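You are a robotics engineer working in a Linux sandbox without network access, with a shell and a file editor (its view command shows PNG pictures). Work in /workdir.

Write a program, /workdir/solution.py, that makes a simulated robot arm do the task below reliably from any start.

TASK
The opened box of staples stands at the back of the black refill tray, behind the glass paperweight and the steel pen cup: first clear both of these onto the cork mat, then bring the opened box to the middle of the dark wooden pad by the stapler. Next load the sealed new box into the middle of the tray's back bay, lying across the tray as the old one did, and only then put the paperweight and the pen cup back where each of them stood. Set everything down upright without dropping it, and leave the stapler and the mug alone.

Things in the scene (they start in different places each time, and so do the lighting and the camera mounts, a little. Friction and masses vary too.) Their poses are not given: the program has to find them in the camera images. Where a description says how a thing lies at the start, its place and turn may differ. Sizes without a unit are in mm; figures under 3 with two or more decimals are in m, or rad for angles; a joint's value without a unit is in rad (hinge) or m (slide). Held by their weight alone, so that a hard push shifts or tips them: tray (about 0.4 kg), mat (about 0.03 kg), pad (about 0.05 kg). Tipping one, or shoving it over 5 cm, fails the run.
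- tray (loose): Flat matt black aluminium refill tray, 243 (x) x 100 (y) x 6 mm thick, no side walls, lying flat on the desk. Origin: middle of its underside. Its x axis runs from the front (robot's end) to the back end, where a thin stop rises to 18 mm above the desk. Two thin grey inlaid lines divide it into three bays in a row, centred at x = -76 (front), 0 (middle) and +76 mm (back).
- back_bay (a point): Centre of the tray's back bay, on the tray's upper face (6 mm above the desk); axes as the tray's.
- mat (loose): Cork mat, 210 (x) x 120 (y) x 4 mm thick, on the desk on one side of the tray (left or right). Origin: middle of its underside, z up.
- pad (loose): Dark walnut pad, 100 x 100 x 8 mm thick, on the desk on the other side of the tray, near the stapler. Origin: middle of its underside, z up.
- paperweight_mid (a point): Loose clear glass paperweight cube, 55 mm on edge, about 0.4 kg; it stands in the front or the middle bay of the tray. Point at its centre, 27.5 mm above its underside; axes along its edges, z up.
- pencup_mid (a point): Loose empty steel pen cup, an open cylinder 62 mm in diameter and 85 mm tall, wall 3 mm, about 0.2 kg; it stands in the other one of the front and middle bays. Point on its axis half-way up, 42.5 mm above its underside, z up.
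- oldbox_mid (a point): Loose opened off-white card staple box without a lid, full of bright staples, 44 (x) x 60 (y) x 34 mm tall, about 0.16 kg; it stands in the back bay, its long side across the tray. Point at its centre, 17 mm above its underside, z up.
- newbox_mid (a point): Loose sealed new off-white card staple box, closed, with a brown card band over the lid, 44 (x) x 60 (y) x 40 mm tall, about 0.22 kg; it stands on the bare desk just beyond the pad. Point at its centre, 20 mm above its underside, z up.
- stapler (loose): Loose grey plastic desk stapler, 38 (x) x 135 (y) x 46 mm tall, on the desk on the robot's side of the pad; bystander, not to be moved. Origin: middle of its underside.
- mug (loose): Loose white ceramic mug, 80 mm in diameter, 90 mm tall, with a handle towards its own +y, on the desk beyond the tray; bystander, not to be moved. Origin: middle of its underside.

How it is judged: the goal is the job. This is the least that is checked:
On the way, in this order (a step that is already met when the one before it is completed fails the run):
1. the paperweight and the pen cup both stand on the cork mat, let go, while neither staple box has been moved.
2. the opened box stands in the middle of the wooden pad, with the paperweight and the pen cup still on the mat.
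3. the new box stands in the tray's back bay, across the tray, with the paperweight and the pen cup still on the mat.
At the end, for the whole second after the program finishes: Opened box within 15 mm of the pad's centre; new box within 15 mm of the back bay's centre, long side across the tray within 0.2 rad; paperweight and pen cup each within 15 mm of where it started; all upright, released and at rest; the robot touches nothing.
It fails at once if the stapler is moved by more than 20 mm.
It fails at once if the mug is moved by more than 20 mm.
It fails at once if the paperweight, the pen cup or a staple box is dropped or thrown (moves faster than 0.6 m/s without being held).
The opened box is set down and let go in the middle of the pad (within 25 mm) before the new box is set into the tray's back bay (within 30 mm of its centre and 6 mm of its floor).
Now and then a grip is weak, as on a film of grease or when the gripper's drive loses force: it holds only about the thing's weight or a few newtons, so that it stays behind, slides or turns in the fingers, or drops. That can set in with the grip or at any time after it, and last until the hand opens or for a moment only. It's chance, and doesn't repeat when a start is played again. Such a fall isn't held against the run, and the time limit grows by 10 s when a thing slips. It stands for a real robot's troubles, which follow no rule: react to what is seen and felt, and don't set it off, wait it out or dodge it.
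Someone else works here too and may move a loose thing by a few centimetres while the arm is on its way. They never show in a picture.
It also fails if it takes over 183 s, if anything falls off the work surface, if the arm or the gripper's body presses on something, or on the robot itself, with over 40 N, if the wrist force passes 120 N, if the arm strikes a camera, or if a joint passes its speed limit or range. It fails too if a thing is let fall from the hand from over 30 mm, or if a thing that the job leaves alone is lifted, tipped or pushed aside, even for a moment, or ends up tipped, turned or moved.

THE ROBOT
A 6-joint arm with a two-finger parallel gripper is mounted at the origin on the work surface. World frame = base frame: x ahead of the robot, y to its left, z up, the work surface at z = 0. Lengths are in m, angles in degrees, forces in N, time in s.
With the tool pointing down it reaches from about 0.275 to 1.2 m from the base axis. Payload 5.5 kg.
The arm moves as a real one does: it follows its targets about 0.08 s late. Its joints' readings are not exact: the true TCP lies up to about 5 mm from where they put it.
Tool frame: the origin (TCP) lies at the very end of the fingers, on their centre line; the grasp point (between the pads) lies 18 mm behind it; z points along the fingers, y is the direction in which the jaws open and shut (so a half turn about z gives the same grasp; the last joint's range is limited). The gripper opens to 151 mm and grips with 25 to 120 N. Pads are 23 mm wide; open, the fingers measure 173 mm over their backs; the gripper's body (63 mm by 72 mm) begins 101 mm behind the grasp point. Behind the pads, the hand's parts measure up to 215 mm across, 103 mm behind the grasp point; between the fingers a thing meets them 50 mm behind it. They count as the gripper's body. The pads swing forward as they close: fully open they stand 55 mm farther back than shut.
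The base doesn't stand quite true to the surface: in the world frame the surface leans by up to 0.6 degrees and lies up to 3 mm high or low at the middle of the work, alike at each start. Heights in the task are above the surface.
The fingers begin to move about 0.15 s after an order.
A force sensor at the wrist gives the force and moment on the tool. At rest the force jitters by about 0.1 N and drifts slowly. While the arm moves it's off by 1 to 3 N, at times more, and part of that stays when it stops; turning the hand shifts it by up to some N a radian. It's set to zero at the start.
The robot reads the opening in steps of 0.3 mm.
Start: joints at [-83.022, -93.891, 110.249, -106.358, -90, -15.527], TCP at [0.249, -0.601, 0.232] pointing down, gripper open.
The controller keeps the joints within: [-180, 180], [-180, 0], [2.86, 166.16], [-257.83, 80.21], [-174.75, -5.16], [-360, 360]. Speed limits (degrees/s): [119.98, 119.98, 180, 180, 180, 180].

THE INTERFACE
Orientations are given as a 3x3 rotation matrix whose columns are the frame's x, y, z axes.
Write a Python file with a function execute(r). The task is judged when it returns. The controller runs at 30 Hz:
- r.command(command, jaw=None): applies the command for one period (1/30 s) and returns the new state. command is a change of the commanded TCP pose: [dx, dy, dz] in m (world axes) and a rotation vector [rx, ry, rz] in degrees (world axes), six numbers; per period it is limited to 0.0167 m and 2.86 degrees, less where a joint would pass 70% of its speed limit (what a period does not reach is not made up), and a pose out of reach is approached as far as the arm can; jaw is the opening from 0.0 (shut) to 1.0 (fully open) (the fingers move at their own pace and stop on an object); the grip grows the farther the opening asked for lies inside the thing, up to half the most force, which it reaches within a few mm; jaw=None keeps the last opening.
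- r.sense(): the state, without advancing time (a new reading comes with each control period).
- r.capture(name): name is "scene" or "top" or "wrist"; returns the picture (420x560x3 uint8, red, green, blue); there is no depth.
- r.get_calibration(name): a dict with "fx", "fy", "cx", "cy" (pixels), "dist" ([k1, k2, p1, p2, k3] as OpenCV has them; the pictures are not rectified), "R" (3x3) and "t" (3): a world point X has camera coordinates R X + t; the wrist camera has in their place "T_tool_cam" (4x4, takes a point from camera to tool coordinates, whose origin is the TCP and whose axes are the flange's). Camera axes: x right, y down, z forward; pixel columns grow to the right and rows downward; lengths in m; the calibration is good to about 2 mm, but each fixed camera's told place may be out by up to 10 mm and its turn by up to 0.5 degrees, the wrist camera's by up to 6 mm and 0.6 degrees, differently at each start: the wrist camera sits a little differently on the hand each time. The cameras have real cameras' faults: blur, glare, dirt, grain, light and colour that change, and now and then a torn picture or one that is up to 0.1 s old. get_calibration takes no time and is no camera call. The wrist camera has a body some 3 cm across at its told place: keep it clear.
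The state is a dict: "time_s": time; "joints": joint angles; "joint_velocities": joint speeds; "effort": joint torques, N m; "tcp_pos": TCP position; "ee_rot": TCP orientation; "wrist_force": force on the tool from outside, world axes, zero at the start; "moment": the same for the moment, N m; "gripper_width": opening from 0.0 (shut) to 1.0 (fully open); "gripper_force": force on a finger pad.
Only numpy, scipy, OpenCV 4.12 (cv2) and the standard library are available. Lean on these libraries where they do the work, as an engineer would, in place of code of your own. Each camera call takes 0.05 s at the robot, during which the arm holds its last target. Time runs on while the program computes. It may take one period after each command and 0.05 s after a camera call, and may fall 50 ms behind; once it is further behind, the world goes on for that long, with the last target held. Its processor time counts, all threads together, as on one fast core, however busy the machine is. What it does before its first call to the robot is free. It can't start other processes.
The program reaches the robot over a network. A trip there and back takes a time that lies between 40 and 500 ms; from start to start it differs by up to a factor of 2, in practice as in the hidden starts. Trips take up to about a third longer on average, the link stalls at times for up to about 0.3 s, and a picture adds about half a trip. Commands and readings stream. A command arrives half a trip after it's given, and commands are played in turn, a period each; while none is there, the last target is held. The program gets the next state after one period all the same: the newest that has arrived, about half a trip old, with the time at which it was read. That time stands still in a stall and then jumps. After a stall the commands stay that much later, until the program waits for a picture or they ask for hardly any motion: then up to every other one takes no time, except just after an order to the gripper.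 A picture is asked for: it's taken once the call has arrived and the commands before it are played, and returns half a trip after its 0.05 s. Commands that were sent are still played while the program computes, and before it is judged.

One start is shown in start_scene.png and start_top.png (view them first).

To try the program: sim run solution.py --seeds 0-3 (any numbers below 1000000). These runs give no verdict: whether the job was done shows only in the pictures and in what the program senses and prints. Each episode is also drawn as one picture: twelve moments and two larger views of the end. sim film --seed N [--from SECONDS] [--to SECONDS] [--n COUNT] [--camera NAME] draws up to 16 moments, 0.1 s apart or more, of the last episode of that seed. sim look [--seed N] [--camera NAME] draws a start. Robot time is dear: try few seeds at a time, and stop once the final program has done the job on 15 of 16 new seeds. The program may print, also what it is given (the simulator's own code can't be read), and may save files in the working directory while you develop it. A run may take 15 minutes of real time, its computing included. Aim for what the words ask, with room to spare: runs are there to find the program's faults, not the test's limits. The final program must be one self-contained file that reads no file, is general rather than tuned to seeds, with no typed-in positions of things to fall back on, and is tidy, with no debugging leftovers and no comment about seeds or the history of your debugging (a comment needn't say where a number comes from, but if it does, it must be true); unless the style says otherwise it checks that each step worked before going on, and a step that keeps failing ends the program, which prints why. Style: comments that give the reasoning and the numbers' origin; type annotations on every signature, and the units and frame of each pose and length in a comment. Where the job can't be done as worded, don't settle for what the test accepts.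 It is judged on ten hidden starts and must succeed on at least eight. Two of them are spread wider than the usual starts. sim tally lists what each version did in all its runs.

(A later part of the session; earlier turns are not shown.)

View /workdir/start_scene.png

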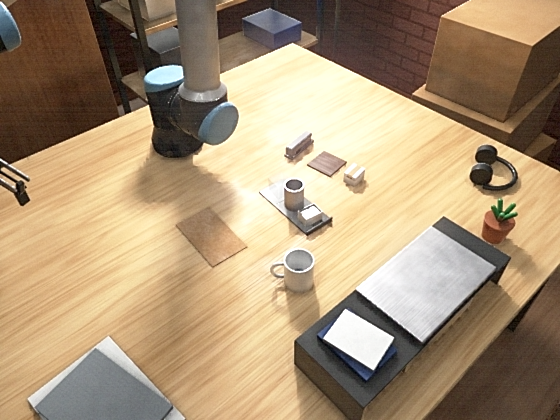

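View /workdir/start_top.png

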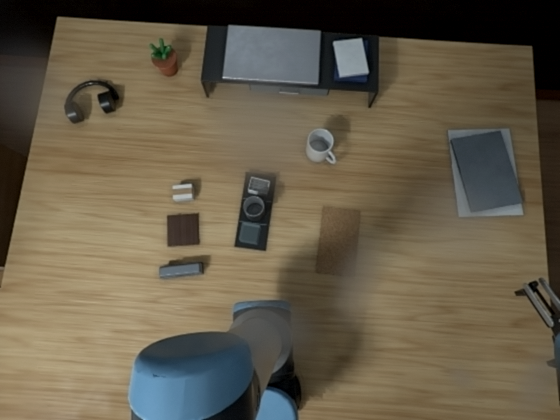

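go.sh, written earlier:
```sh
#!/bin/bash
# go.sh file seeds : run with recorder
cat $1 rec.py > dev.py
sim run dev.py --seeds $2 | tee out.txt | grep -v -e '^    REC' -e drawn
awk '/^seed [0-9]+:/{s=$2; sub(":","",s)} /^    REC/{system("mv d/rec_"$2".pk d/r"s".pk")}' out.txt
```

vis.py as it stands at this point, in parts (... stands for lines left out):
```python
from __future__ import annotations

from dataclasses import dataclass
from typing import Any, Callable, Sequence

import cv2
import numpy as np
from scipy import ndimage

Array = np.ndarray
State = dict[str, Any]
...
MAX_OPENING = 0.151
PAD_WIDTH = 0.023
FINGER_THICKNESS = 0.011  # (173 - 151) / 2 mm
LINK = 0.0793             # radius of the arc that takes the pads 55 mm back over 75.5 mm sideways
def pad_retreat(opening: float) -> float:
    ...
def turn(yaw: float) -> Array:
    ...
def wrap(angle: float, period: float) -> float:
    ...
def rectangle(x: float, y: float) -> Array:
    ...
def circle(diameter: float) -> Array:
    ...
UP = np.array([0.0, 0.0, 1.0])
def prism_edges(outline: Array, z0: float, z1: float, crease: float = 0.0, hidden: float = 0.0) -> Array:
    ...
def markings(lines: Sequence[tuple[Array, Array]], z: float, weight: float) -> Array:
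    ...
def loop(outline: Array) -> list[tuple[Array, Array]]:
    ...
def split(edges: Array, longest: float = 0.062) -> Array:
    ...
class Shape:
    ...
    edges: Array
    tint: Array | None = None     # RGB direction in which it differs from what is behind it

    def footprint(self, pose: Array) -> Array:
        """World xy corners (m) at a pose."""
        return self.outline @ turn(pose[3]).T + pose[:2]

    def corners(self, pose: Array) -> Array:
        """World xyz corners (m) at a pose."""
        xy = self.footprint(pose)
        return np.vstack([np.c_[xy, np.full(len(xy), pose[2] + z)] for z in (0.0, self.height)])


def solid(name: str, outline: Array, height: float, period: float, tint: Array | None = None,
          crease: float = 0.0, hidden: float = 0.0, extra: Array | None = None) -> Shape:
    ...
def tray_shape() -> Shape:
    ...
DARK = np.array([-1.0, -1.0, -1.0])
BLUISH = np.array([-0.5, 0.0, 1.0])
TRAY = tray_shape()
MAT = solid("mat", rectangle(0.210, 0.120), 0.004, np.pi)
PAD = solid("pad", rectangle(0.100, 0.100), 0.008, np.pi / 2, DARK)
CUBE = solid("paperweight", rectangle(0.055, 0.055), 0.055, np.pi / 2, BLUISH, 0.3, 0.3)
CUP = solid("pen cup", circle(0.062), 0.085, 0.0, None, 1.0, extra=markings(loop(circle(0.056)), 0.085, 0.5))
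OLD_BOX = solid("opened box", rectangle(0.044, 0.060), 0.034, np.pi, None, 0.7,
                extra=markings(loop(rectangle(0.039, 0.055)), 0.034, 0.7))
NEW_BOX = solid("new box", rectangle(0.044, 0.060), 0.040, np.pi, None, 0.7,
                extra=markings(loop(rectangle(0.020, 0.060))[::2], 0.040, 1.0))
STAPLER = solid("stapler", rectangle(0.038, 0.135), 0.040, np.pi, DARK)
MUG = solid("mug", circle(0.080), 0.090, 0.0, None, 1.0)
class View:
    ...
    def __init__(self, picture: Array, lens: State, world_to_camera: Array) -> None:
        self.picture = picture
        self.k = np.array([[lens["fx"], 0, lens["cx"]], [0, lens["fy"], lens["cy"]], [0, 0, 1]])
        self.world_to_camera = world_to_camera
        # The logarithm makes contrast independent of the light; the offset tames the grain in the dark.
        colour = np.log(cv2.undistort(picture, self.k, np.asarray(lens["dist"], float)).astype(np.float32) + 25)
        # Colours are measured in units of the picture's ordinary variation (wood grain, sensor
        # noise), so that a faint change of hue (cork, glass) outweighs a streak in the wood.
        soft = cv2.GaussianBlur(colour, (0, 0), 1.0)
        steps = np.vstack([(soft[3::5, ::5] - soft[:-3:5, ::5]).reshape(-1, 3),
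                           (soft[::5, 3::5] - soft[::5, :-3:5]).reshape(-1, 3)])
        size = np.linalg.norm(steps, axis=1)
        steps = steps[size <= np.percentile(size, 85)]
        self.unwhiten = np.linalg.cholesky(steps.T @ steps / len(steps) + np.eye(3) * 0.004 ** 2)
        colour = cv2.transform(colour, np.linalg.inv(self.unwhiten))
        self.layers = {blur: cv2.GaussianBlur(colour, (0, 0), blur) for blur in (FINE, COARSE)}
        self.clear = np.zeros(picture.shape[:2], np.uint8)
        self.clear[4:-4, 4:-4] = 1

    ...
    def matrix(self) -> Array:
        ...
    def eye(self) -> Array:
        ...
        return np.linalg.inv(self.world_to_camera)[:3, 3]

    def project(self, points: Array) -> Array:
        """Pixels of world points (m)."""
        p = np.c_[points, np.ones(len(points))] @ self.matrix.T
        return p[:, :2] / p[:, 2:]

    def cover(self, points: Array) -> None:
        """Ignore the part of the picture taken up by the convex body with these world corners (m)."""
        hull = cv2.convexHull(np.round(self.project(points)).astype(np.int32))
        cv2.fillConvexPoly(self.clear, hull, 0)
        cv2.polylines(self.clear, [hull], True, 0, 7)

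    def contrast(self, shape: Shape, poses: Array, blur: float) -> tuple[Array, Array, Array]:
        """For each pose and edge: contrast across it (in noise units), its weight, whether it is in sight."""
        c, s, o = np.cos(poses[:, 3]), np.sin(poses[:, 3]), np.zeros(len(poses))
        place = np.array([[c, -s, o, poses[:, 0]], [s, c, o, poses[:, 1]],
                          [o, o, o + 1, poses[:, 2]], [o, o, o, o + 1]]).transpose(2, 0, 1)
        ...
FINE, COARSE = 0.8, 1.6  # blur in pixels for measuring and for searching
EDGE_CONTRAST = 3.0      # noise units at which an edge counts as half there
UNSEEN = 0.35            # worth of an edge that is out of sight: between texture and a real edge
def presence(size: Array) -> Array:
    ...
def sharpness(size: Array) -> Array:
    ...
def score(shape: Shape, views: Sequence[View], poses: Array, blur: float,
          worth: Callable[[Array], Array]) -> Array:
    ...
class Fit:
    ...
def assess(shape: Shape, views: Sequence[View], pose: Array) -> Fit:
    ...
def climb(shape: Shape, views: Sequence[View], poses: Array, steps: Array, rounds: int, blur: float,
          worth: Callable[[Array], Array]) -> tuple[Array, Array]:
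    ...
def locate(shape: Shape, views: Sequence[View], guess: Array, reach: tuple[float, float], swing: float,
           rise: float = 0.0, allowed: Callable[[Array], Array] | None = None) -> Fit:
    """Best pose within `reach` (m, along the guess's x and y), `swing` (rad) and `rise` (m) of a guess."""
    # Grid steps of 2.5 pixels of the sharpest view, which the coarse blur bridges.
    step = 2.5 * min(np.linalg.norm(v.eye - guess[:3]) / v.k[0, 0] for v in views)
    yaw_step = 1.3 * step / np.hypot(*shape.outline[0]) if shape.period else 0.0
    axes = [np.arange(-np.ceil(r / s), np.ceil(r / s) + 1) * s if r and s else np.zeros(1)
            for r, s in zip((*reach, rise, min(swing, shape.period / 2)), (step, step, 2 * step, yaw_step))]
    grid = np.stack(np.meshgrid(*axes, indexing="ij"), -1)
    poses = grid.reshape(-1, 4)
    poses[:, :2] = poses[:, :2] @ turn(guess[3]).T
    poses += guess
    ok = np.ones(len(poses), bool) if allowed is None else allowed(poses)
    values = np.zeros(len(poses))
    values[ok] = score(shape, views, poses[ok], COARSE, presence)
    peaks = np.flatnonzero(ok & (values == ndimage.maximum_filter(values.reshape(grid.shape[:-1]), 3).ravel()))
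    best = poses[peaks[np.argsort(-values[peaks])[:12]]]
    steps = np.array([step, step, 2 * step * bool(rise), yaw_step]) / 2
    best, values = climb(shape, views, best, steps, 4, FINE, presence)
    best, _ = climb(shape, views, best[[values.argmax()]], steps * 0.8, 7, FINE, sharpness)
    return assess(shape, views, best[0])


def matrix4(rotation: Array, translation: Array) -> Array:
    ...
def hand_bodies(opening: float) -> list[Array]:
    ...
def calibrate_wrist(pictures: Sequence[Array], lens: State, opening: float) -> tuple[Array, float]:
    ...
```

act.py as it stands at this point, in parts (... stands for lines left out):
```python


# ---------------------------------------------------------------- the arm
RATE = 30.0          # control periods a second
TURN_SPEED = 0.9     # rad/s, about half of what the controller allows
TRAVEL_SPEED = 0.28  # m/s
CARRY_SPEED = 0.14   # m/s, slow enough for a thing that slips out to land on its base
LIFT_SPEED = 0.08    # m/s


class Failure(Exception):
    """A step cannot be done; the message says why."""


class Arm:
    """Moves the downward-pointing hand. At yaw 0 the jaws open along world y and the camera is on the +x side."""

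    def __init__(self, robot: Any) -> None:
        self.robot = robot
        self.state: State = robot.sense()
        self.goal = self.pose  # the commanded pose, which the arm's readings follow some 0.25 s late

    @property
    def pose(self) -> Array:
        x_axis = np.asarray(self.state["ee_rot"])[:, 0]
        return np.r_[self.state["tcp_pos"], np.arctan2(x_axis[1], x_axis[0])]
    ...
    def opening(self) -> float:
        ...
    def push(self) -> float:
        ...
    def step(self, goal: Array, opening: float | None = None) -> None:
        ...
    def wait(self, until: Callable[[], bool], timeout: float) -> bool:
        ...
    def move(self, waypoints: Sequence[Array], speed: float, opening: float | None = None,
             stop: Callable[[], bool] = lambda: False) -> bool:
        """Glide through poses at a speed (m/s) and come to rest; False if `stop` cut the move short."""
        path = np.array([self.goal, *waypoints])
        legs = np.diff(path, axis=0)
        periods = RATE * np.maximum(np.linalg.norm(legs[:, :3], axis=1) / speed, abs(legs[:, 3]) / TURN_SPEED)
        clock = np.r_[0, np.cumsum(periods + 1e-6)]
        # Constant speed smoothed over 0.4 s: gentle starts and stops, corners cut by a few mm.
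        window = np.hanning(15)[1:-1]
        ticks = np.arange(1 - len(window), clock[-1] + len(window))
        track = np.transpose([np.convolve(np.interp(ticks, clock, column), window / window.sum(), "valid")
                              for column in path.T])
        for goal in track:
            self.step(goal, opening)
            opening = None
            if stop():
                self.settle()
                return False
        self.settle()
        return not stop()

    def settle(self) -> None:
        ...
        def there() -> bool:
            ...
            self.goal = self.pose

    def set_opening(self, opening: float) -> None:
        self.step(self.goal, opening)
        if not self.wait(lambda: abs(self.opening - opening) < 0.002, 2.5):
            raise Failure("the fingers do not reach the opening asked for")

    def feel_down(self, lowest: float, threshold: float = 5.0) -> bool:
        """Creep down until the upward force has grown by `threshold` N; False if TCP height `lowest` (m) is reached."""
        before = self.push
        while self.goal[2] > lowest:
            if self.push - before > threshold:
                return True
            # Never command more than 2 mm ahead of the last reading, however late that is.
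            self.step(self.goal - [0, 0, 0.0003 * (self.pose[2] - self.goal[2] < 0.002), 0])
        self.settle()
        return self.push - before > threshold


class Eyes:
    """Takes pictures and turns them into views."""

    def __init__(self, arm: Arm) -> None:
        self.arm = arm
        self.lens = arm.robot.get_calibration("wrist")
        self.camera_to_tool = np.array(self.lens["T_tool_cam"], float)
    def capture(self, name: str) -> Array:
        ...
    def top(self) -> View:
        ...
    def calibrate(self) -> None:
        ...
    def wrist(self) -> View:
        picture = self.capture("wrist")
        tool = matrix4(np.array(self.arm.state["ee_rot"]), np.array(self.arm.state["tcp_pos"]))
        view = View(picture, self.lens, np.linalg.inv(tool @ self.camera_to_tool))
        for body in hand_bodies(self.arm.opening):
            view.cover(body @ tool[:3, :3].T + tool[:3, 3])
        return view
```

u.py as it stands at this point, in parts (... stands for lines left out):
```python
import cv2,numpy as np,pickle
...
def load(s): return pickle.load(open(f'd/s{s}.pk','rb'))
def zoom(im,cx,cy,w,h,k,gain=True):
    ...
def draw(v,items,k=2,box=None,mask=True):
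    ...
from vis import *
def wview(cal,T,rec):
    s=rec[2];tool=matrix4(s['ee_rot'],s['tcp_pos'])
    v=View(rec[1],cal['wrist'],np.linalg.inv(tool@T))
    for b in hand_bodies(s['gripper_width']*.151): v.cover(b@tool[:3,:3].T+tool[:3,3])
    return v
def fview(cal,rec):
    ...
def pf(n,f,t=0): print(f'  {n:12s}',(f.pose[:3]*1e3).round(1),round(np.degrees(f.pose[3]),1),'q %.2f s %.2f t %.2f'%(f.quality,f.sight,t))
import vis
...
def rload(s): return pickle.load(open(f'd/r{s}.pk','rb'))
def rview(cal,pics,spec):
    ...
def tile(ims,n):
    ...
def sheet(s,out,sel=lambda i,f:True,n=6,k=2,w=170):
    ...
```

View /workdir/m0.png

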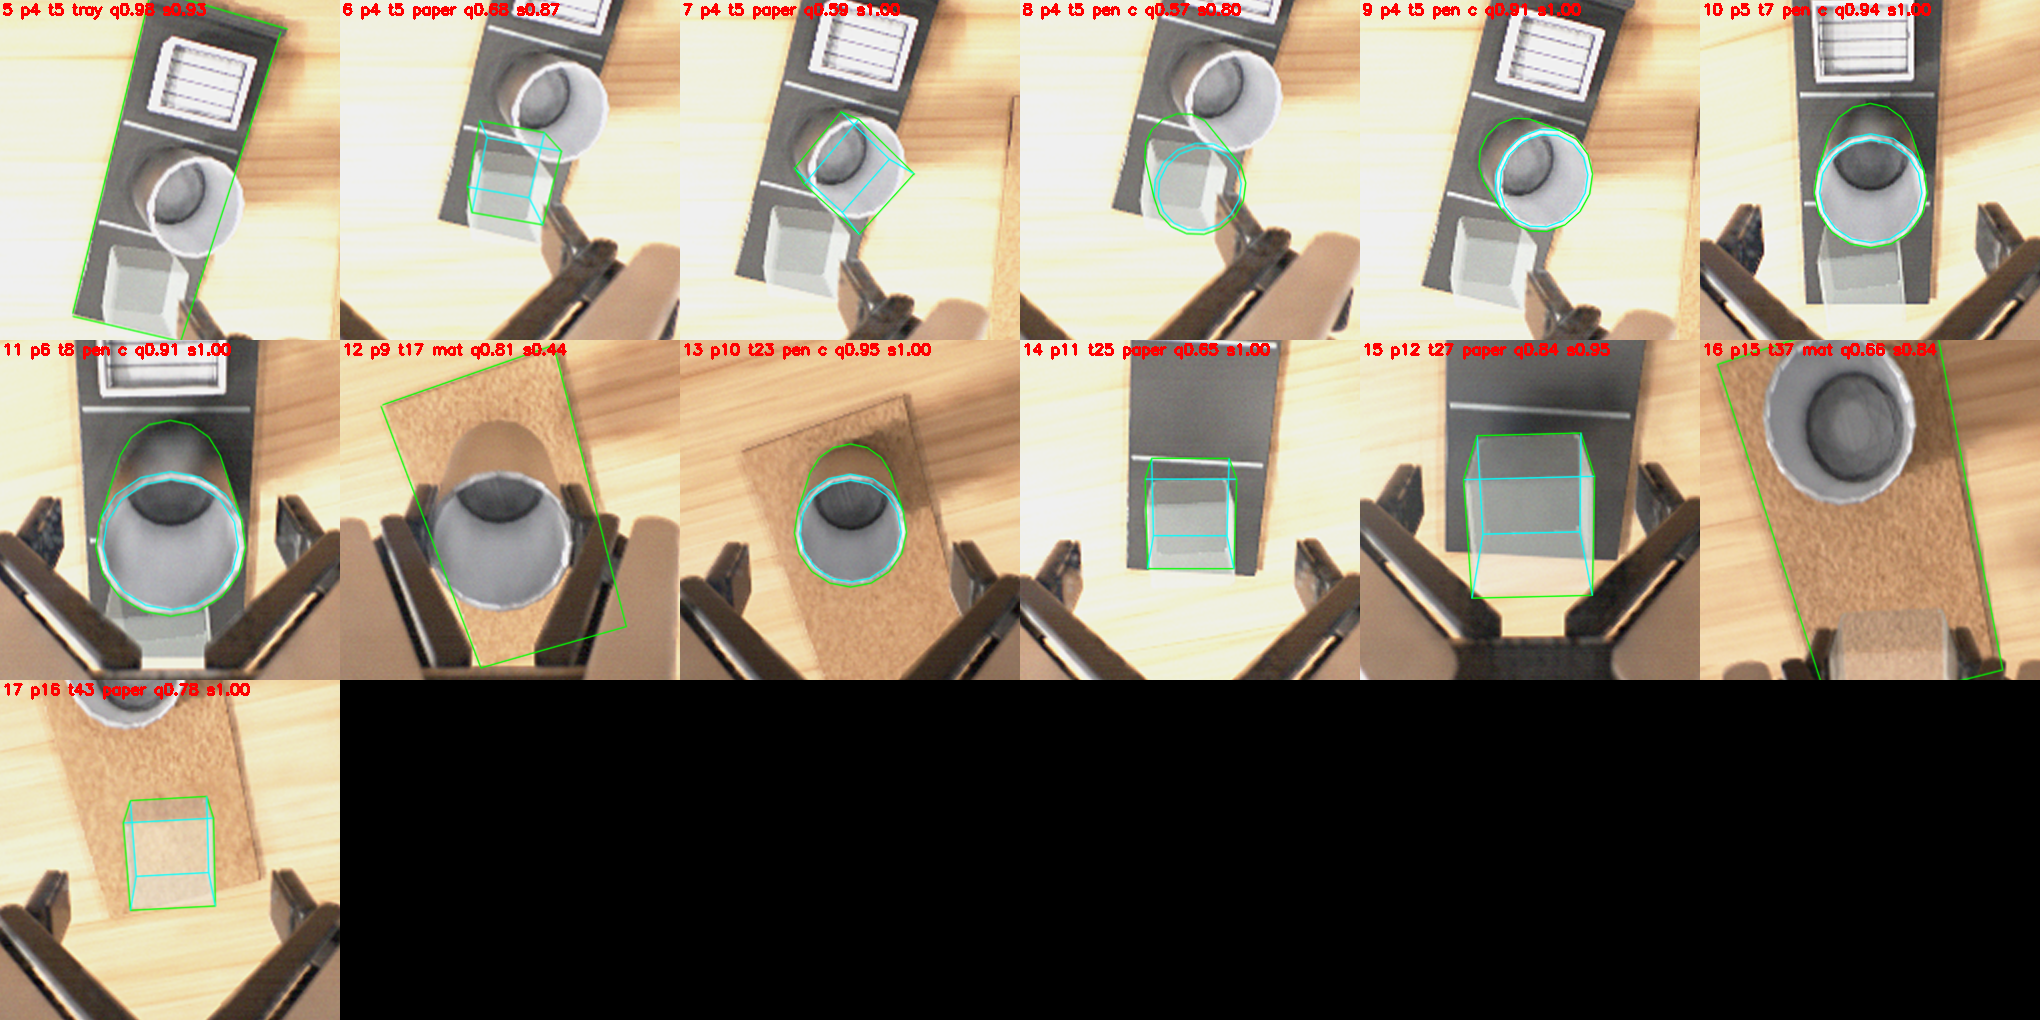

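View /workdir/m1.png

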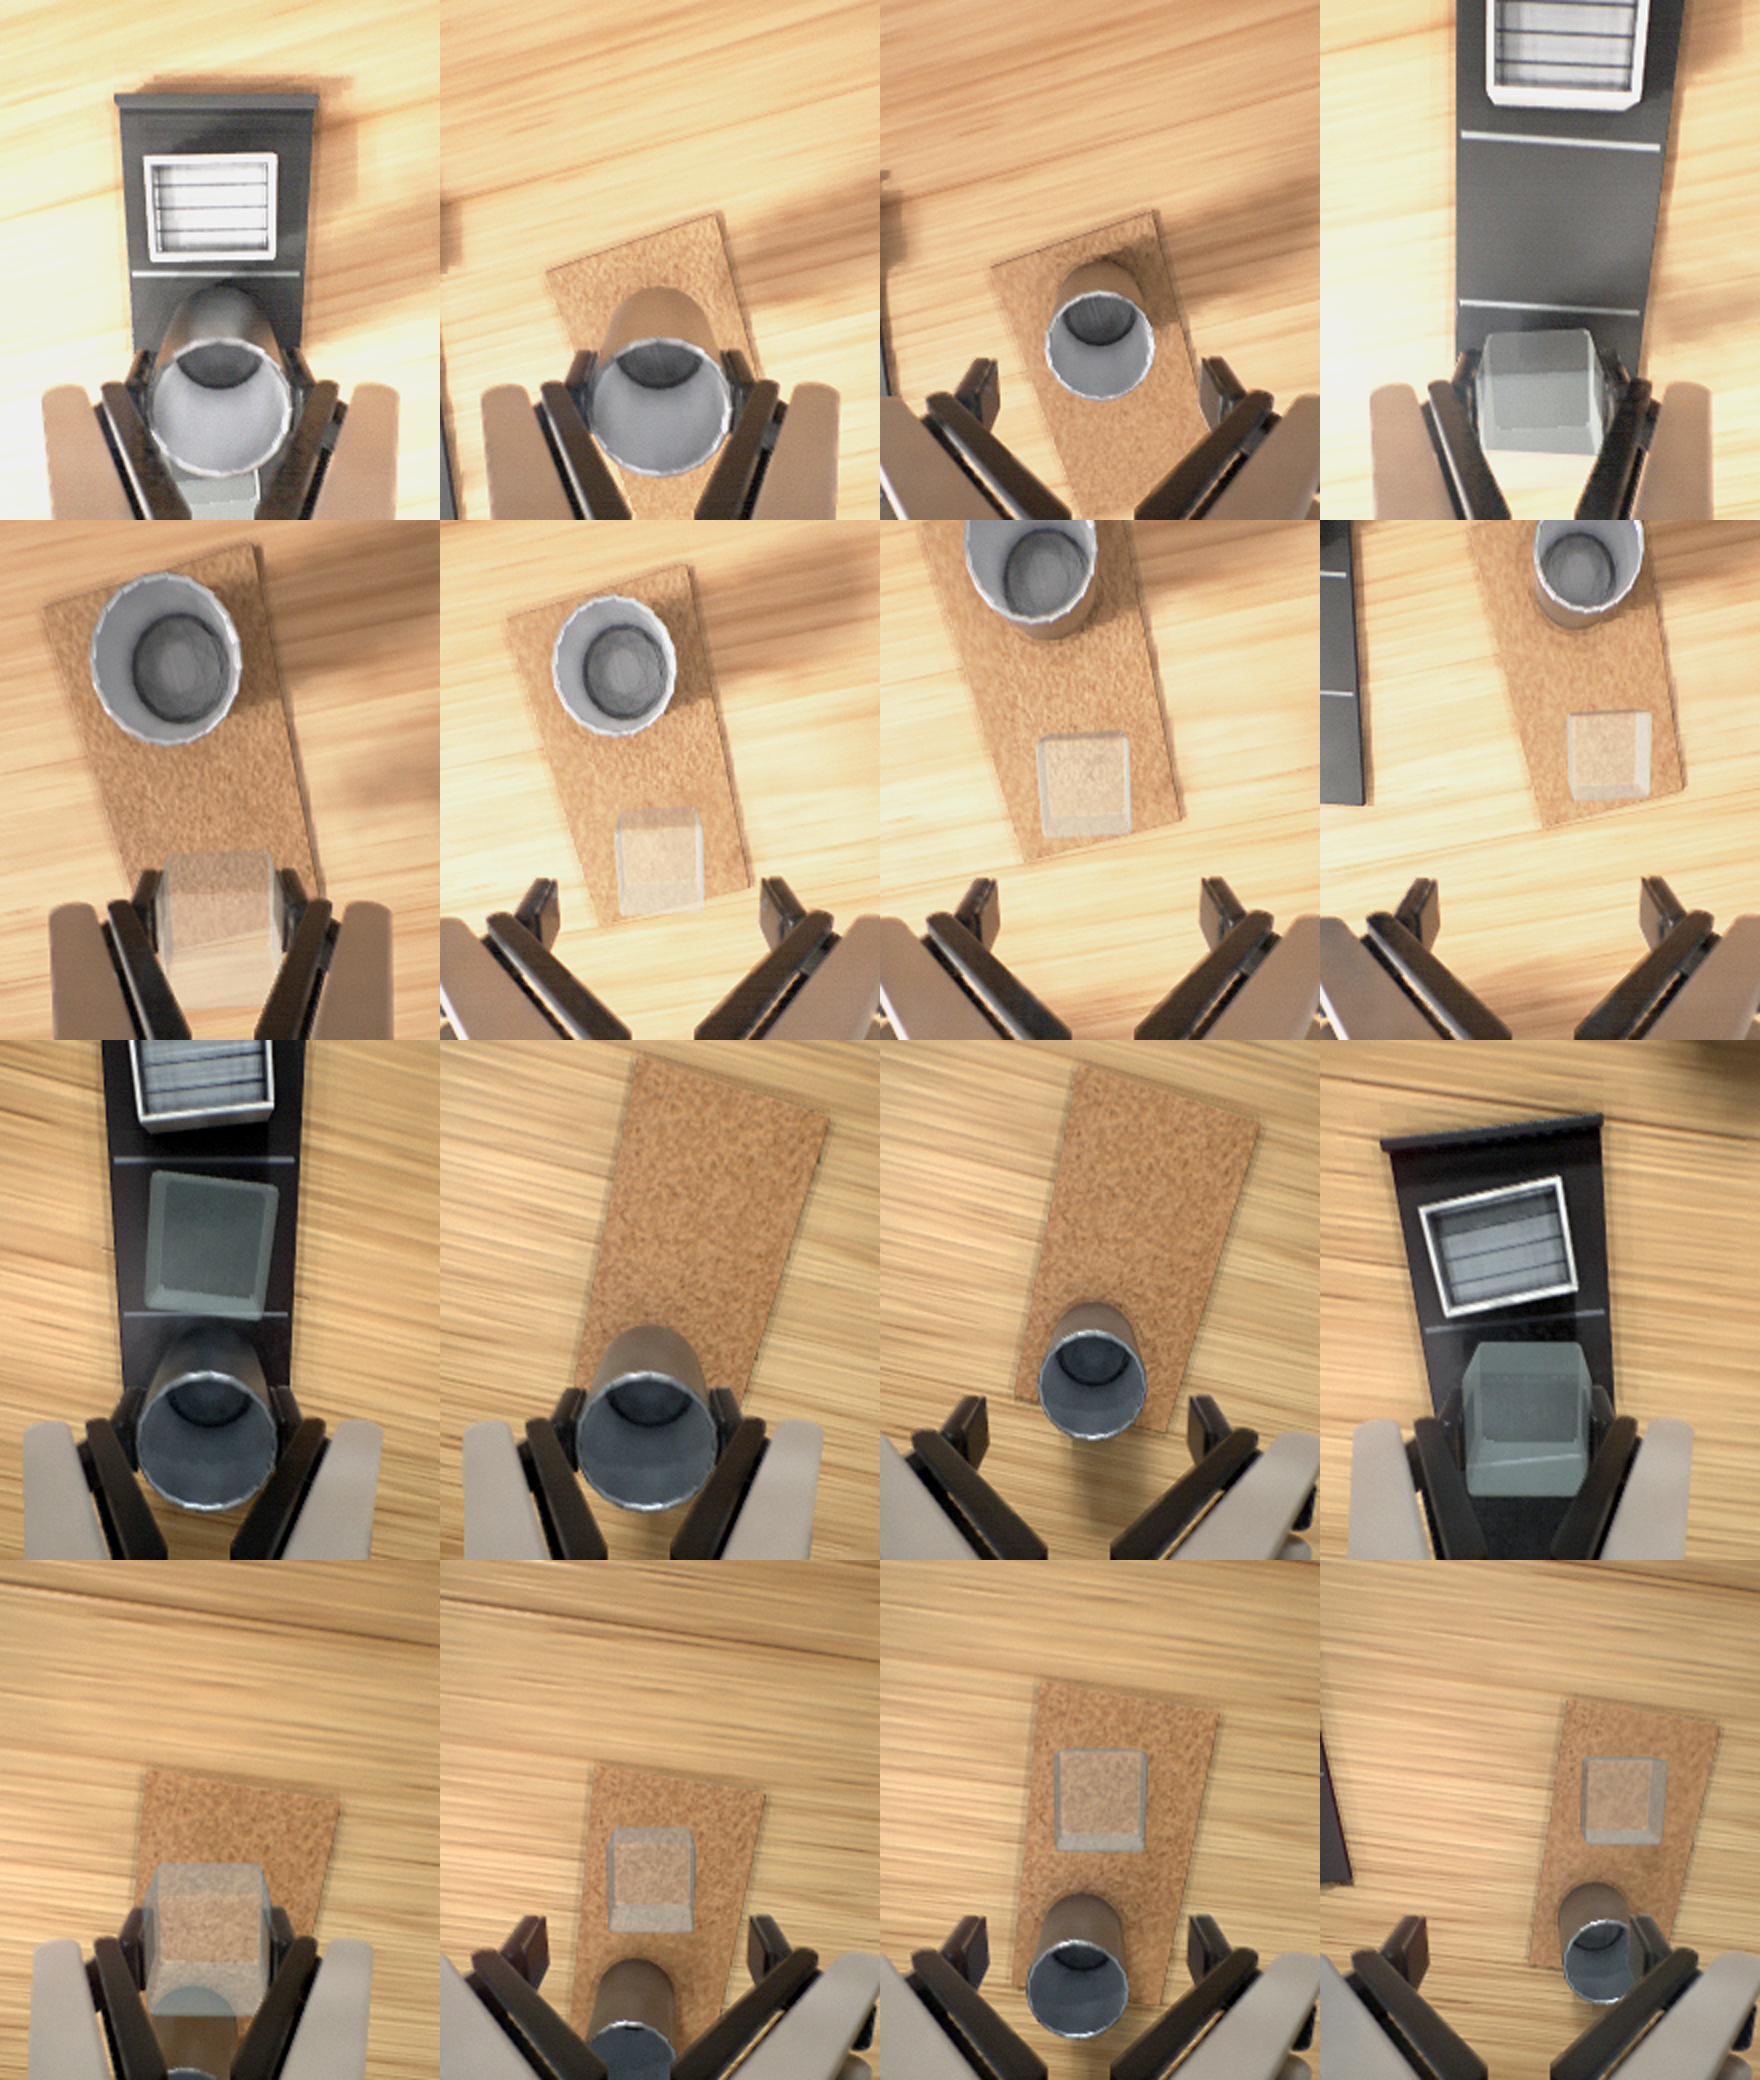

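```bash
cd /workdir; python3 - <<'E'
s=open('vis.py').read()
s=s.replace('''from dataclasses import dataclass
''','''import copy
from dataclasses import dataclass
''')
s=s.replace('''        self.clear = np.zeros(picture.shape[:2], np.uint8)
        self.clear[4:-4, 4:-4] = 1
''','''        # Where the picture can show an edge: not at its border, nor inside a patch burnt out by glare.
        self.clear = np.zeros(picture.shape[:2], np.uint8)
        self.clear[4:-4, 4:-4] = cv2.erode(picture.min(axis=2), np.ones((5, 5)))[4:-4, 4:-4] < 240
''')
s=s.replace('''    def cover(self, points: Array) -> None:
        """Ignore the part of the picture taken up by the convex body with these world corners (m)."""
        hull = cv2.convexHull(np.round(self.project(points)).astype(np.int32))
        cv2.fillConvexPoly(self.clear, hull, 0)
        cv2.polylines(self.clear, [hull], True, 0, 7)
''','''    def without(self, bodies: Sequence[Array], outlines: Sequence[Array] = ()) -> View:
        """This view, blind to convex bodies and to the outlines of others (each as world corners, m)."""
        view = copy.copy(self)
        view.clear = self.clear.copy()
        for i, corners in enumerate([*bodies, *outlines]):
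            if (corners @ self.world_to_camera[2, :3] + self.world_to_camera[2, 3]).min() < 0.02:
                continue  # not in front of the camera
            hull = cv2.convexHull(np.round(self.project(corners)).astype(np.int32))
            cv2.polylines(view.clear, [hull], True, 0, 5)
            if i < len(bodies):
                cv2.fillConvexPoly(view.clear, hull, 0)
        return view
''')
s=s.replace('''    def corners(self''','''    def distance(self, pose: Array, points: Array) -> Array:
        """Signed distance (m) of world points (..., 2 or more; m) from the footprint at a pose, seen from above."""
        local = (points[..., :2] - pose[:2]) @ turn(pose[3])
        half = self.outline.max(axis=0)
        if not self.period:
            return np.linalg.norm(local, axis=-1) - half[0]
        d = abs(local) - half
        return np.linalg.norm(np.maximum(d, 0), axis=-1) + np.minimum(d.max(axis=-1), 0)

    def corners(self''')
s=s.replace('''    best, values = climb(shape, views, best, steps, 4, FINE, presence)
''','''    best, values = climb(shape, views, best, steps, 4, FINE, presence)
    # Things mostly stay where they were, which settles near ties.
    values += 0.02 * (np.linalg.norm(best[:, :2] - guess[:2], axis=1) < 0.005)
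''')
open('vis.py','w').write(s)
s=open('act.py').read()
s=s.replace('''        for body in hand_bodies(self.arm.opening):
            view.cover(body @ tool[:3, :3].T + tool[:3, 3])
        return view
''','''        return view.without([body @ tool[:3, :3].T + tool[:3, 3] for body in hand_bodies(self.arm.opening)])
''')
a=s.index('    def feel_down');b=s.index('class Eyes')
s=s[:a]+'''    def feel_down(self, lowest: float, lead: float) -> bool:
        """Creep down to TCP height `lowest` (m); True if stopped by a contact.

        The goal is never more than `lead` (m) below the last reading, however late that is. A contact
        builds up about 25 N a mm (measured), so the lead bounds the force.
        """
        before = self.push
        for _ in range(int(15 * RATE)):
            if self.push - before > CONTACT_FORCE:
                return True
            if self.goal[2] <= lowest and self.pose[2] < lowest + 0.001:
                break
            height = max(self.goal[2] - lead / 5, self.pose[2] - lead, lowest)
            self.step(at_height(self.goal, min(height, self.goal[2])))
        return False


'''+s[b:]
s=s.replace('''LIFT_SPEED = 0.08    # m/s
''','''LIFT_SPEED = 0.08    # m/s
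CONTACT_FORCE = 7.0  # N, more than the heaviest thing's 4 N plus the sensor's error in slow motion


def at_height(pose: Array, z: float) -> Array:
    """The same pose at height z (m)."""
    return np.array([pose[0], pose[1], z, pose[3]])


def shifted(pose: Array, x: float, y: float, z: float = 0.0) -> Array:
    """A pose moved along its own axes (m)."""
    return pose + [*turn(pose[3]) @ [x, y], z, 0.0]
''')
open('act.py','w').write(s)
E
cat > job.py <<'E'


# ---------------------------------------------------------------- what is where
SUPPORTS = (TRAY, MAT, PAD)
BAY_PITCH = 0.076  # m
MUG_REACH = solid("mug with its handle", circle(0.150), MUG.height, 0.0)  # the handle may point anywhere


def believable(shape: Shape, fit: Fit) -> bool:
    """Cork differs little from the desk's wood, so less is asked of the mat."""
    return fit.quality > (0.5 if shape is MAT else 0.65) and fit.sight > 0.2


class Scene:
    """The last known pose of every thing."""

    def __init__(self) -> None:
        self.poses: dict[Shape, Array] = {}
        self.desk = 0.0  # the desk's height at the tray, m

    def floor(self, pose: Array) -> float:
        """Height (m) of what a thing at this place stands on."""
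        return self.desk + max((s.height for s in SUPPORTS if s.distance(self.poses[s], pose) < 0), default=0.0)

    def standing(self, but: Shape) -> list[tuple[Shape, Array]]:
        """The other things that rise above the flat ones, with their poses."""
        return [(s, p) for s, p in self.poses.items() if s is not but and s not in SUPPORTS]

    def fit(self, shape: Shape, views: Sequence[View], guess: Array, reach: float, swing: float) -> Fit:
        """Locate a thing within `reach` (m) and `swing` (rad), ignoring the edges that others account for."""
        others = self.standing(but=shape)
        lines = []
        if shape not in SUPPORTS:
            lines = [s.corners(self.poses[s]) for s in SUPPORTS]
            lines += [np.array([shifted(self.poses[TRAY], x * BAY_PITCH, y, TRAY.height)[:3] for y in (-0.05, 0.05)])
                      for x in (-0.5, 0.5)]  # the inlaid lines

        def free(poses: Array) -> Array:
            return np.min([s.distance(p, poses) for s, p in others] + [np.ones(len(poses))], axis=0) > 0.012

        masked = [view.without([s.corners(p) for s, p in others], lines) for view in views]
        return locate(shape, masked, guess, (reach, reach), swing, allowed=None if shape in SUPPORTS else free)

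    def update(self, shape: Shape, view: View, reach: float = 0.06, swing: float = 0.5) -> bool:
        """Find a thing again, as someone may have moved it; False if the picture does not show it."""
        fit = self.fit(shape, [view], self.poses[shape], reach, swing)
        if shape not in SUPPORTS and abs(self.floor(fit.pose) - fit.pose[2]) > 0.002:
            fit = self.fit(shape, [view], at_height(fit.pose, self.floor(fit.pose)), 0.005, 0.1)
        if believable(shape, fit):
            self.poses[shape] = fit.pose
        return believable(shape, fit)

    def clearance(self, points: Array, hand_poses: Array, but: Shape) -> Array:
        """For each TCP pose, the sideways gap (m) between points that move with the hand and the standing things.

        The points are in m from the TCP, in a frame with z up that turns with the hand.
        """
        c, s = np.cos(hand_poses[..., 3:]), np.sin(hand_poses[..., 3:])
        x, y, z = points.T
        world = np.stack([c * x - s * y, s * x + c * y, z + 0 * c], -1) + hand_poses[..., None, :3]
        gap = np.ones(world.shape[:-1])
        for shape, pose in self.standing(but):
            shape = MUG_REACH if shape is MUG else shape
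            gap = np.where(world[..., 2] < pose[2] + shape.height + 0.008,
                           np.minimum(gap, shape.distance(pose, world)), gap)
        return gap.min(axis=-1)


def read_layout(top: View) -> dict[Shape, Array] | None:
    """Rough poses (good to about 15 mm) of what lies on the desk, from the top camera; None if in doubt."""
    # The tray is sought all over the arm's field of work, the rest by how the task places it.
    fits = {TRAY: locate(TRAY, [top], np.array([0.58, 0.0, 0.0, 0.0]), (0.26, 0.32), 0.9)}
    tray = fits[TRAY].pose * [1, 1, 1, 0]
    pads = {side: locate(PAD, [top], shifted(tray, -0.03, side * 0.29), (0.2, 0.17), np.pi) for side in (1, -1)}
    side = max(pads, key=lambda k: pads[k].quality)
    fits[PAD] = pads[side]
    pad = fits[PAD].pose * [1, 1, 1, 0]
    top = top.without([s.corners(fit.pose) for s, fit in fits.items()])
    fits[MAT] = locate(MAT, [top], shifted(tray, -0.03, -side * 0.29), (0.2, 0.17), 0.9)
    fits[NEW_BOX] = locate(NEW_BOX, [top], shifted(pad, 0.14, 0.0), (0.08, 0.12), np.pi)
    fits[STAPLER] = locate(STAPLER, [top], shifted(pad, -0.14, 0.0), (0.08, 0.12), 0.9)
    fits[MUG] = locate(MUG, [top], shifted(tray, 0.27, 0.0), (0.14, 0.32), 0.0)
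    if not all(believable(s, fits[s]) for s in (TRAY, PAD, MAT, NEW_BOX)):
        return None
    return {s: fit.pose for s, fit in fits.items() if believable(s, fit)}


# ---------------------------------------------------------------- the job
TRAVEL_HEIGHT = 0.115  # m above the desk for the empty hand's TCP; the tallest thing reaches 91 mm
# A carried thing's underside is this far (m) above the desk: low, so that it lands upright if it
# slips out, yet high enough to fall clear of the fingers instead of being dragged into the mat or pad.
CARRY_HEIGHT = 0.052
# How far (m) the fingertips reach down a thing's sides; the pads' middle stays above its centre
# of mass, so that it hangs straight in a weak grip.
GRIP_DEPTH = {CUP: 0.036, CUBE: 0.032, OLD_BOX: 0.024, NEW_BOX: 0.028}
SQUEEZE = 0.009  # m inside the thing; full force comes within 5 mm, and empty fingers close visibly farther
# TCP offsets (m, hand frame) to look from. The first puts the camera nearly straight above the thing,
# the others move glare and dirt off it.
VIEWPOINTS = ((-0.065, 0.0, 0.0), (-0.03, 0.06, 0.03), (-0.03, -0.06, 0.03), (-0.09, 0.0, 0.08))
ATTEMPTS = 5
TIME_LIMIT = 183.0  # s


class Slip(Exception):
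    """The grip failed; the thing is not in the hand."""


@dataclass
class Grip:
    yaw: float      # the hand's, world rad
    twist: float    # the hand's yaw in the thing's frame, rad
    width: float    # the thing's size between the pads, m
    opening: float  # the opening to come and go with, m
    height: float   # TCP above the thing's underside, m


@dataclass
class Goal:
    thing: Shape
    support: Shape
    spot: Callable[[], Array]  # the pose it is to have, from the support's last known pose
    tolerance: float           # m


def hand_points(opening: float) -> Array:
    """Points on the fingers and links at an opening (m), in the frame that Scene.clearance takes."""
    middles = [((body[:, None] + body) / 2)[np.triu_indices(len(body))] for body in hand_bodies(opening)[:4]]
    points = np.vstack(middles) * [1, -1, -1]
    return points[points[:, 2] < 0.09]


class Job:
    def __init__(self, robot: Any) -> None:
        self.arm = Arm(robot)
        self.eyes = Eyes(self.arm)
        self.scene = Scene()
        self.homes: dict[Shape, Array] = {}  # where each thing stood when it was first gripped

    # -- looking
    def survey(self) -> None:
        """Find everything: the desk's layout from the top camera, then the tray's load from close by."""
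        for _ in range(3):
            layout = read_layout(self.eyes.top())
            if layout:
                break
        else:
            raise Failure("the top camera does not show the tray, mat, pad and new box")
        self.eyes.calibrate()

        scene, views = self.scene, []
        for y, z in ((-0.08, 0.17), (0.08, 0.17), (0.0, 0.15), (0.0, 0.22)):
            self.arm.move([shifted(layout[TRAY], -0.07, y, z)], TRAVEL_SPEED, 0.1)
            views.append(self.eyes.wrist())
            if len(views) < 2:
                continue  # it takes two places to measure the desk's height
            tray = locate(TRAY, views, layout[TRAY], (0.05, 0.05), 0.15, rise=0.01)
            # The top camera's error is nearly the same for all things, so the tray's corrects them all.
            correction = (tray.pose - layout[TRAY]) * [1, 1, 1, 0]
            scene.poses = {s: p + correction for s, p in layout.items()} | {TRAY: tray.pose}
            scene.desk = tray.pose[2]
            if believable(TRAY, tray) and self.read_bays(views):
                return
        raise Failure("the wrist camera does not show the tray and the three things on it")

    def read_bays(self, views: Sequence[View]) -> bool:
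        scene = self.scene
        front, middle, back = (self.bay(i) for i in (-1, 0, 1))
        cups = [scene.fit(CUP, views, bay, 0.025, 0.0) for bay in (front, middle)]
        cup_in_front = cups[0].quality > cups[1].quality
        fits = {CUP: cups[not cup_in_front]}
        scene.poses[CUP] = fits[CUP].pose
        for thing, bay in ((OLD_BOX, back), (CUBE, middle if cup_in_front else front)):
            fits[thing] = scene.fit(thing, views, bay, 0.025, 0.8)
            scene.poses[thing] = fits[thing].pose
        return all(believable(thing, fit) for thing, fit in fits.items())

    def bay(self, index: int) -> Array:
        """Pose on the tray's upper face in the middle of the front (-1), middle (0) or back (1) bay."""
        return shifted(self.scene.poses[TRAY], index * BAY_PITCH, 0.0, TRAY.height)

    def rise(self) -> None:
        """Straight up to travelling height, if below it."""
        if self.arm.goal[2] < self.scene.desk + TRAVEL_HEIGHT - 0.002:
            self.arm.move([at_height(self.arm.goal, self.scene.desk + TRAVEL_HEIGHT)], 2 * LIFT_SPEED)

    def look_at(self, thing: Shape, viewpoint: tuple[float, float, float]) -> View:
        self.rise()
        pose = at_height(self.scene.poses[thing], self.scene.desk + TRAVEL_HEIGHT)
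        pose[3] = self.scene.poses[TRAY][3] if thing is CUP else np.clip(wrap(pose[3], thing.period), -0.5, 0.5)
        self.arm.move([shifted(pose, *viewpoint)], TRAVEL_SPEED, 0.1)
        return self.eyes.wrist()

    def inspect(self, goal: Goal) -> bool:
        """Look at a thing and its support, and tell whether it stands where it should."""
        for viewpoint in VIEWPOINTS:
            view = self.look_at(goal.thing, viewpoint)
            self.scene.update(goal.support, view)
            if self.scene.update(goal.thing, view, 0.07, np.pi):
                break
        else:
            raise Failure(f"the {goal.thing.name} is not to be seen standing upright")
        error = self.scene.poses[goal.thing] - goal.spot()
        distance = float(np.linalg.norm(error[:2]))
        angle = abs(wrap(error[3], goal.thing.period)) if goal.thing.period else 0.0
        print(f"{self.arm.state['time_s']:5.1f} s: {goal.thing.name} is {distance * 1000:.1f} mm and "
              f"{np.degrees(angle):.1f} deg from its place on the {goal.support.name}")
        # Only the new box is asked to lie a certain way, to 0.2 rad; half of that leaves room.
        return distance < goal.tolerance and (goal.thing is not NEW_BOX or angle < 0.1)

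    # -- picking up
    def choose_grip(self, thing: Shape) -> Grip:
        """Jaws across the tray (along a box's long side) and well open, unless a neighbour is in the way."""
        pose = self.scene.poses[thing]
        facing = wrap(pose[3], thing.period) if thing.period else self.scene.poses[TRAY][3]
        options = []
        for twist in np.radians([0, 90] if thing.period else [0, 30, -30, 60, -60, 90]):
            width = float(np.ptp((thing.outline @ turn(twist))[:, 1]))
            height = thing.height - GRIP_DEPTH[thing] - pad_retreat(width)
            for play in (0.036, 0.014):
                yaw = wrap(facing + twist, np.pi)
                grip = Grip(yaw, yaw - facing, width, width + play, height)
                gap = self.scene.clearance(hand_points(grip.opening), np.r_[pose[:2], pose[2] + height, yaw], thing)
                options.append((min(float(gap), 0.008), grip))
        gap, grip = max(options, key=lambda option: option[0])
        if gap < 0:
            raise Failure(f"there is no room for the fingers beside the {thing.name}")
        return grip

    def approach(self, goal: Goal) -> Grip:
        """Bring the open fingers just above a thing; two looks from different places must agree on it."""
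        thing, scene = goal.thing, self.scene
        for viewpoint in VIEWPOINTS:
            view = self.look_at(thing, viewpoint)
            scene.update(goal.support, view)
            if not scene.update(thing, view, swing=np.pi):
                continue
            first, grip = scene.poses[thing], self.choose_grip(thing)
            above = np.r_[first[:2], first[2] + thing.height + 0.015 - pad_retreat(grip.opening), grip.yaw]
            self.arm.move([at_height(above, self.arm.goal[2]), above], 2 * LIFT_SPEED, grip.opening)
            if scene.update(thing, self.eyes.wrist()) and np.linalg.norm((scene.poses[thing] - first)[:2]) < 0.005:
                if thing.period:
                    grip.yaw += wrap(scene.poses[thing][3] - first[3], thing.period)
                return grip
        raise Failure(f"no two pictures agree on where the {thing.name} is")

    def grasp(self, thing: Shape, grip: Grip) -> None:
        arm, pose = self.arm, self.scene.poses[thing]
        before = arm.push
        if not arm.move([np.r_[pose[:2], pose[2] + grip.height, grip.yaw]], 0.05, stop=lambda: arm.push - before > 12):
            raise Slip("the fingers met something on the way down")
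        self.homes.setdefault(thing, pose)
        arm.step(arm.goal, grip.width - SQUEEZE)
        firm = arm.wait(lambda: arm.state["gripper_force"] > 45, 1.5)  # the full grip is 60 N
        if not firm or abs(arm.opening - grip.width) > 0.005:
            arm.set_opening(grip.opening)
            raise Slip("the grip did not feel right")

    # -- carrying and setting down
    def plan(self, thing: Shape, grip: Grip, end: Array) -> list[Array]:
        """TCP waypoints to `end` that go round the standing things, so that a dropped thing cannot land on one."""
        start = self.arm.goal
        rim = np.vstack([np.linspace(p, q, 6 if thing.period else 1, endpoint=False) for p, q in loop(thing.outline)])
        rim = rim @ turn(grip.twist)
        # The thing is counted as reaching down to the desk, which is where it would fall.
        points = np.vstack([np.c_[rim, np.full(len(rim), -1.0)], hand_points(grip.width)[::5]])
        angles = np.arange(12) * np.pi / 6 + self.scene.poses[TRAY][3]
        length = min(0.08, np.linalg.norm((end - start)[:2]))
        detours = np.vstack([np.zeros(4), np.c_[np.cos(angles), np.sin(angles), np.zeros((12, 2))] * length])
        routes = np.array([[start, start + a, end + b, end] for a in detours for b in detours])
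        samples = np.linspace(routes[:, :-1], routes[:, 1:], 10, axis=2)
        gaps = self.scene.clearance(points, samples, thing)
        lengths = np.linalg.norm(np.diff(routes[..., :2], axis=1), axis=2)
        crowding = (np.maximum(1 - gaps / 0.035, 0) ** 2).mean(axis=2)
        best = np.argmin((lengths * (1 + 25 * crowding)).sum(axis=1) + (gaps.min(axis=(1, 2)) < 0.003))
        if gaps[best].min() >= 0.003:
            return list(routes[best, 1:])
        over = self.scene.desk + TRAVEL_HEIGHT + grip.height  # hemmed in: go over the top
        return [at_height(start, over), at_height(end, over), end]

    def carry(self, goal: Goal, grip: Grip) -> None:
        """Lift the gripped thing, bring it over its place and lower it until it stands."""
        arm, scene, thing = self.arm, self.scene, goal.thing

        def empty() -> bool:
            # Only closed fingers prove it: a hand opened on a weak but lasting grip would drop the thing.
            return arm.opening < grip.width - 0.7 * SQUEEZE and arm.state["gripper_force"] < 3

        def check() -> None:
            """Keep the thing's pose with the hand, up to the moment it is lost."""
            scene.poses[thing] = arm.pose - [0, 0, grip.height, grip.twist]
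            if empty():
                raise Slip("it slipped out of the fingers")

        def move(waypoints: Sequence[Array], speed: float) -> None:
            arm.move(waypoints, speed, watch=check)

        def over_spot() -> Array:
            spot = goal.spot()
            yaw = spot[3] + (wrap(grip.twist, thing.period) if thing.period else 0.0)
            yaw = arm.goal[3] + wrap(yaw - arm.goal[3], np.pi)
            return np.r_[spot[:2], scene.desk + CARRY_HEIGHT + grip.height, yaw]

        move([at_height(arm.goal, over_spot()[2])], LIFT_SPEED)
        for _ in range(3):
            move(self.plan(thing, grip, over_spot()), CARRY_SPEED)
            scene.update(goal.support, self.eyes.wrist(), swing=0.3)
            check()
            if np.linalg.norm((over_spot() - arm.goal)[:2]) < 0.005:
                break
        move([over_spot()], CARRY_SPEED)

        # It may have slid down in the fingers, so the whole way down is felt, and the last of it
        # slowly. If it gives way in the fingers instead, it surely stands by 6 mm below the expected height.
        expected = goal.spot()[2] + grip.height
        if arm.feel_down(expected + 0.005, lead=0.003):
            arm.step(at_height(arm.goal, arm.pose[2] + 0.002))
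            arm.settle()
        touched = arm.feel_down(expected - 0.006, lead=0.0012)
        print("   touch", touched, round((arm.pose[2] - expected) * 1000, 1))
        check()
        arm.set_opening(grip.opening)

    def deliver(self, goal: Goal) -> None:
        """Bring a thing to its place, and try again until a picture shows it there."""
        for _ in range(ATTEMPTS):
            grip = self.approach(goal)
            try:
                self.grasp(goal.thing, grip)
                self.carry(goal, grip)
            except Slip as slip:
                print(f"{self.arm.state['time_s']:5.1f} s: {goal.thing.name}: {slip}")
            pose = self.scene.poses[goal.thing]
            self.scene.poses[goal.thing] = at_height(pose, self.scene.floor(pose))
            if self.inspect(goal):
                return
        raise Failure(f"the {goal.thing.name} is still not in its place after {ATTEMPTS} attempts")

    # -- the order of work
    def run(self) -> None:
        self.survey()
        poses = self.scene.poses

        def on_mat(thing: Shape, other: Shape) -> Goal:
            # Each takes the half of the mat on its own side; 50 mm from the middle leaves over 20 mm all round.
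            along = 0.05 * np.sign((poses[thing] - poses[other])[:2] @ turn(poses[MAT][3])[:, 0])
            return Goal(thing, MAT, lambda: shifted(poses[MAT], along, 0.0, MAT.height), 0.012)

        def on_pad() -> Array:
            return np.r_[poses[PAD][:2], poses[PAD][2] + PAD.height, wrap(poses[PAD][3], PAD.period)]

        def back_home(thing: Shape) -> Goal:
            return Goal(thing, TRAY, lambda: self.homes[thing], 0.007)

        # The tall cup leaves first and returns last, so the hand never has to work beside it on the tray.
        clearing = [on_mat(CUP, CUBE), on_mat(CUBE, CUP)]
        lasting = [Goal(OLD_BOX, PAD, on_pad, 0.007), Goal(NEW_BOX, TRAY, lambda: self.bay(1), 0.007),
                   back_home(CUBE), back_home(CUP)]
        for goal in clearing + lasting:
            self.deliver(goal)
        # A last round over what was set down earlier, while there is time to mend something.
        for goal in lasting[-2::-1]:
            if self.arm.state["time_s"] < TIME_LIMIT - 35 and not self.inspect(goal):
                self.deliver(goal)


def execute(r: Any) -> None:
    cv2.setNumThreads(1)
    job = Job(r)
    try:
        job.run()
        print("done")
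    except Failure as failure:
        print(f"stopped: {failure}")
E
python3 - <<'E'
s=open('act.py').read()
s=s.replace('''             stop: Callable[[], bool] = lambda: False) -> bool:
        """Glide through poses at a speed (m/s) and come to rest; False if `stop` cut the move short."""''','''             watch: Callable[[], None] = lambda: None) -> None:
        """Glide through poses at a speed (m/s) and come to rest; `watch` may end the move by raising."""''')
s=s.replace('''            if stop():
                self.settle()
                return False
        self.settle()
        return not stop()
''','''            watch()
        self.settle()
        watch()
''')
open('act.py','w').write(s)
s=open('job.py').read()
s=s.replace('''        if not arm.move([np.r_[pose[:2], pose[2] + grip.height, grip.yaw]], 0.05, stop=lambda: arm.push - before > 12):
            raise Slip("the fingers met something on the way down")
''','''
        def unhindered() -> None:
            if arm.push - before > 12:
                arm.step(at_height(arm.goal, arm.pose[2] + 0.003))
                raise Slip("the fingers met something on the way down")

        arm.move([np.r_[pose[:2], pose[2] + grip.height, grip.yaw]], 0.05, watch=unhindered)
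''')
open('job.py','w').write(s)
s=open('u.py').read()
s=s.replace('''    for b in hand_bodies(s['gripper_width']*.151): v.cover(b@tool[:3,:3].T+tool[:3,3])
    return v''','''    return v.without([b@tool[:3,:3].T+tool[:3,3] for b in hand_bodies(s['gripper_width']*.151)])''')
open('u.py','w').write(s)
E
cat vis.py act.py job.py > e1.py; ./go.sh e1.py 0-2
```

```text
seed 0: ran (126.32 s, 7.24 s of it while the program computed)
  peaks (forces smoothed over 0.04 s; joint_speed as a share of its limit): {'wrist_N': 20.73, 'joint_speed': 0.32}
  printed:
       touch True 1.3
     24.9 s: pen cup is 0.4 mm and 0.0 deg from its place on the mat
       touch True 1.4
     45.3 s: paperweight is 3.2 mm and 0.6 deg from its place on the mat
       touch True -0.6
     62.6 s: opened box is 0.9 mm and 1.3 deg from its place on the pad
       touch True 1.7
     79.5 s: new box is 3.5 mm and 1.5 deg from its place on the tray
       touch True -0.3
    100.6 s: paperweight is 2.4 mm and 0.7 deg from its place on the tray
       touch True -0.2
    119.3 s: pen cup is 1.3 mm and 0.0 deg from its place on the tray
    120.6 s: paperweight is 2.4 mm and 0.6 deg from its place on the tray
    122.3 s: new box is 4.1 mm and 1.5 deg from its place on the tray
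    124.5 s: opened box is 1.3 mm and 1.1 deg from its place on the pad
    done
seed 1: ran (130.09 s, 7.5 s of it while the program computed)
  peaks (forces smoothed over 0.04 s; joint_speed as a share of its limit): {'wrist_N': 32.22, 'joint_speed': 0.38}
  printed:
       touch True 1.6
     25.0 s: pen cup is 5.3 mm and 0.0 deg from its place on the mat
       touch True 1.6
     47.3 s: paperweight is 1.4 mm and 1.0 deg from its place on the mat
       touch True 3.4
     65.0 s: opened box is 0.8 mm and 0.3 deg from its place on the pad
       touch True 1.3
     82.2 s: new box is 0.5 mm and 1.5 deg from its place on the tray
       touch True -0.7
    104.3 s: paperweight is 1.4 mm and 0.6 deg from its place on the tray
       touch True -0.4
    123.1 s: pen cup is 1.5 mm and 0.0 deg from its place on the tray
    124.6 s: paperweight is 1.5 mm and 1.6 deg from its place on the tray
    126.1 s: new box is 0.7 mm and 1.6 deg from its place on the tray
    128.3 s: opened box is 0.8 mm and 0.6 deg from its place on the pad
    done
seed 2: ran (138.38 s, 8.28 s of it while the program computed)
  peaks (forces smoothed over 0.04 s; joint_speed as a share of its limit): {'wrist_N': 23.95, 'joint_speed': 0.32}; upsets: ['mat was moved 19 mm at 13.4 s']
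  printed:
       touch True 1.4
     27.2 s: pen cup is 0.7 mm and 0.0 deg from its place on the mat
       touch True 1.5
     47.1 s: paperweight is 3.0 mm and 1.8 deg from its place on the mat
     53.5 s: opened box: it slipped out of the fingers
     55.5 s: opened box is 293.5 mm and 7.9 deg from its place on the pad
       touch True -0.5
     71.4 s: opened box is 1.4 mm and 1.4 deg from its place on the pad
       touch True 1.6
     91.7 s: new box is 3.7 mm and 0.6 deg from its place on the tray
       touch True -0.5
    111.9 s: paperweight is 2.3 mm and 1.0 deg from its place on the tray
       touch True -0.4
    131.4 s: pen cup is 0.8 mm and 0.0 deg from its place on the tray
    132.7 s: paperweight is 2.4 mm and 1.3 deg from its place on the tray
    134.3 s: new box is 3.7 mm and 1.0 deg from its place on the tray
    136.6 s: opened box is 1.4 mm and 1.3 deg from its place on the pad
    done
3 run
```

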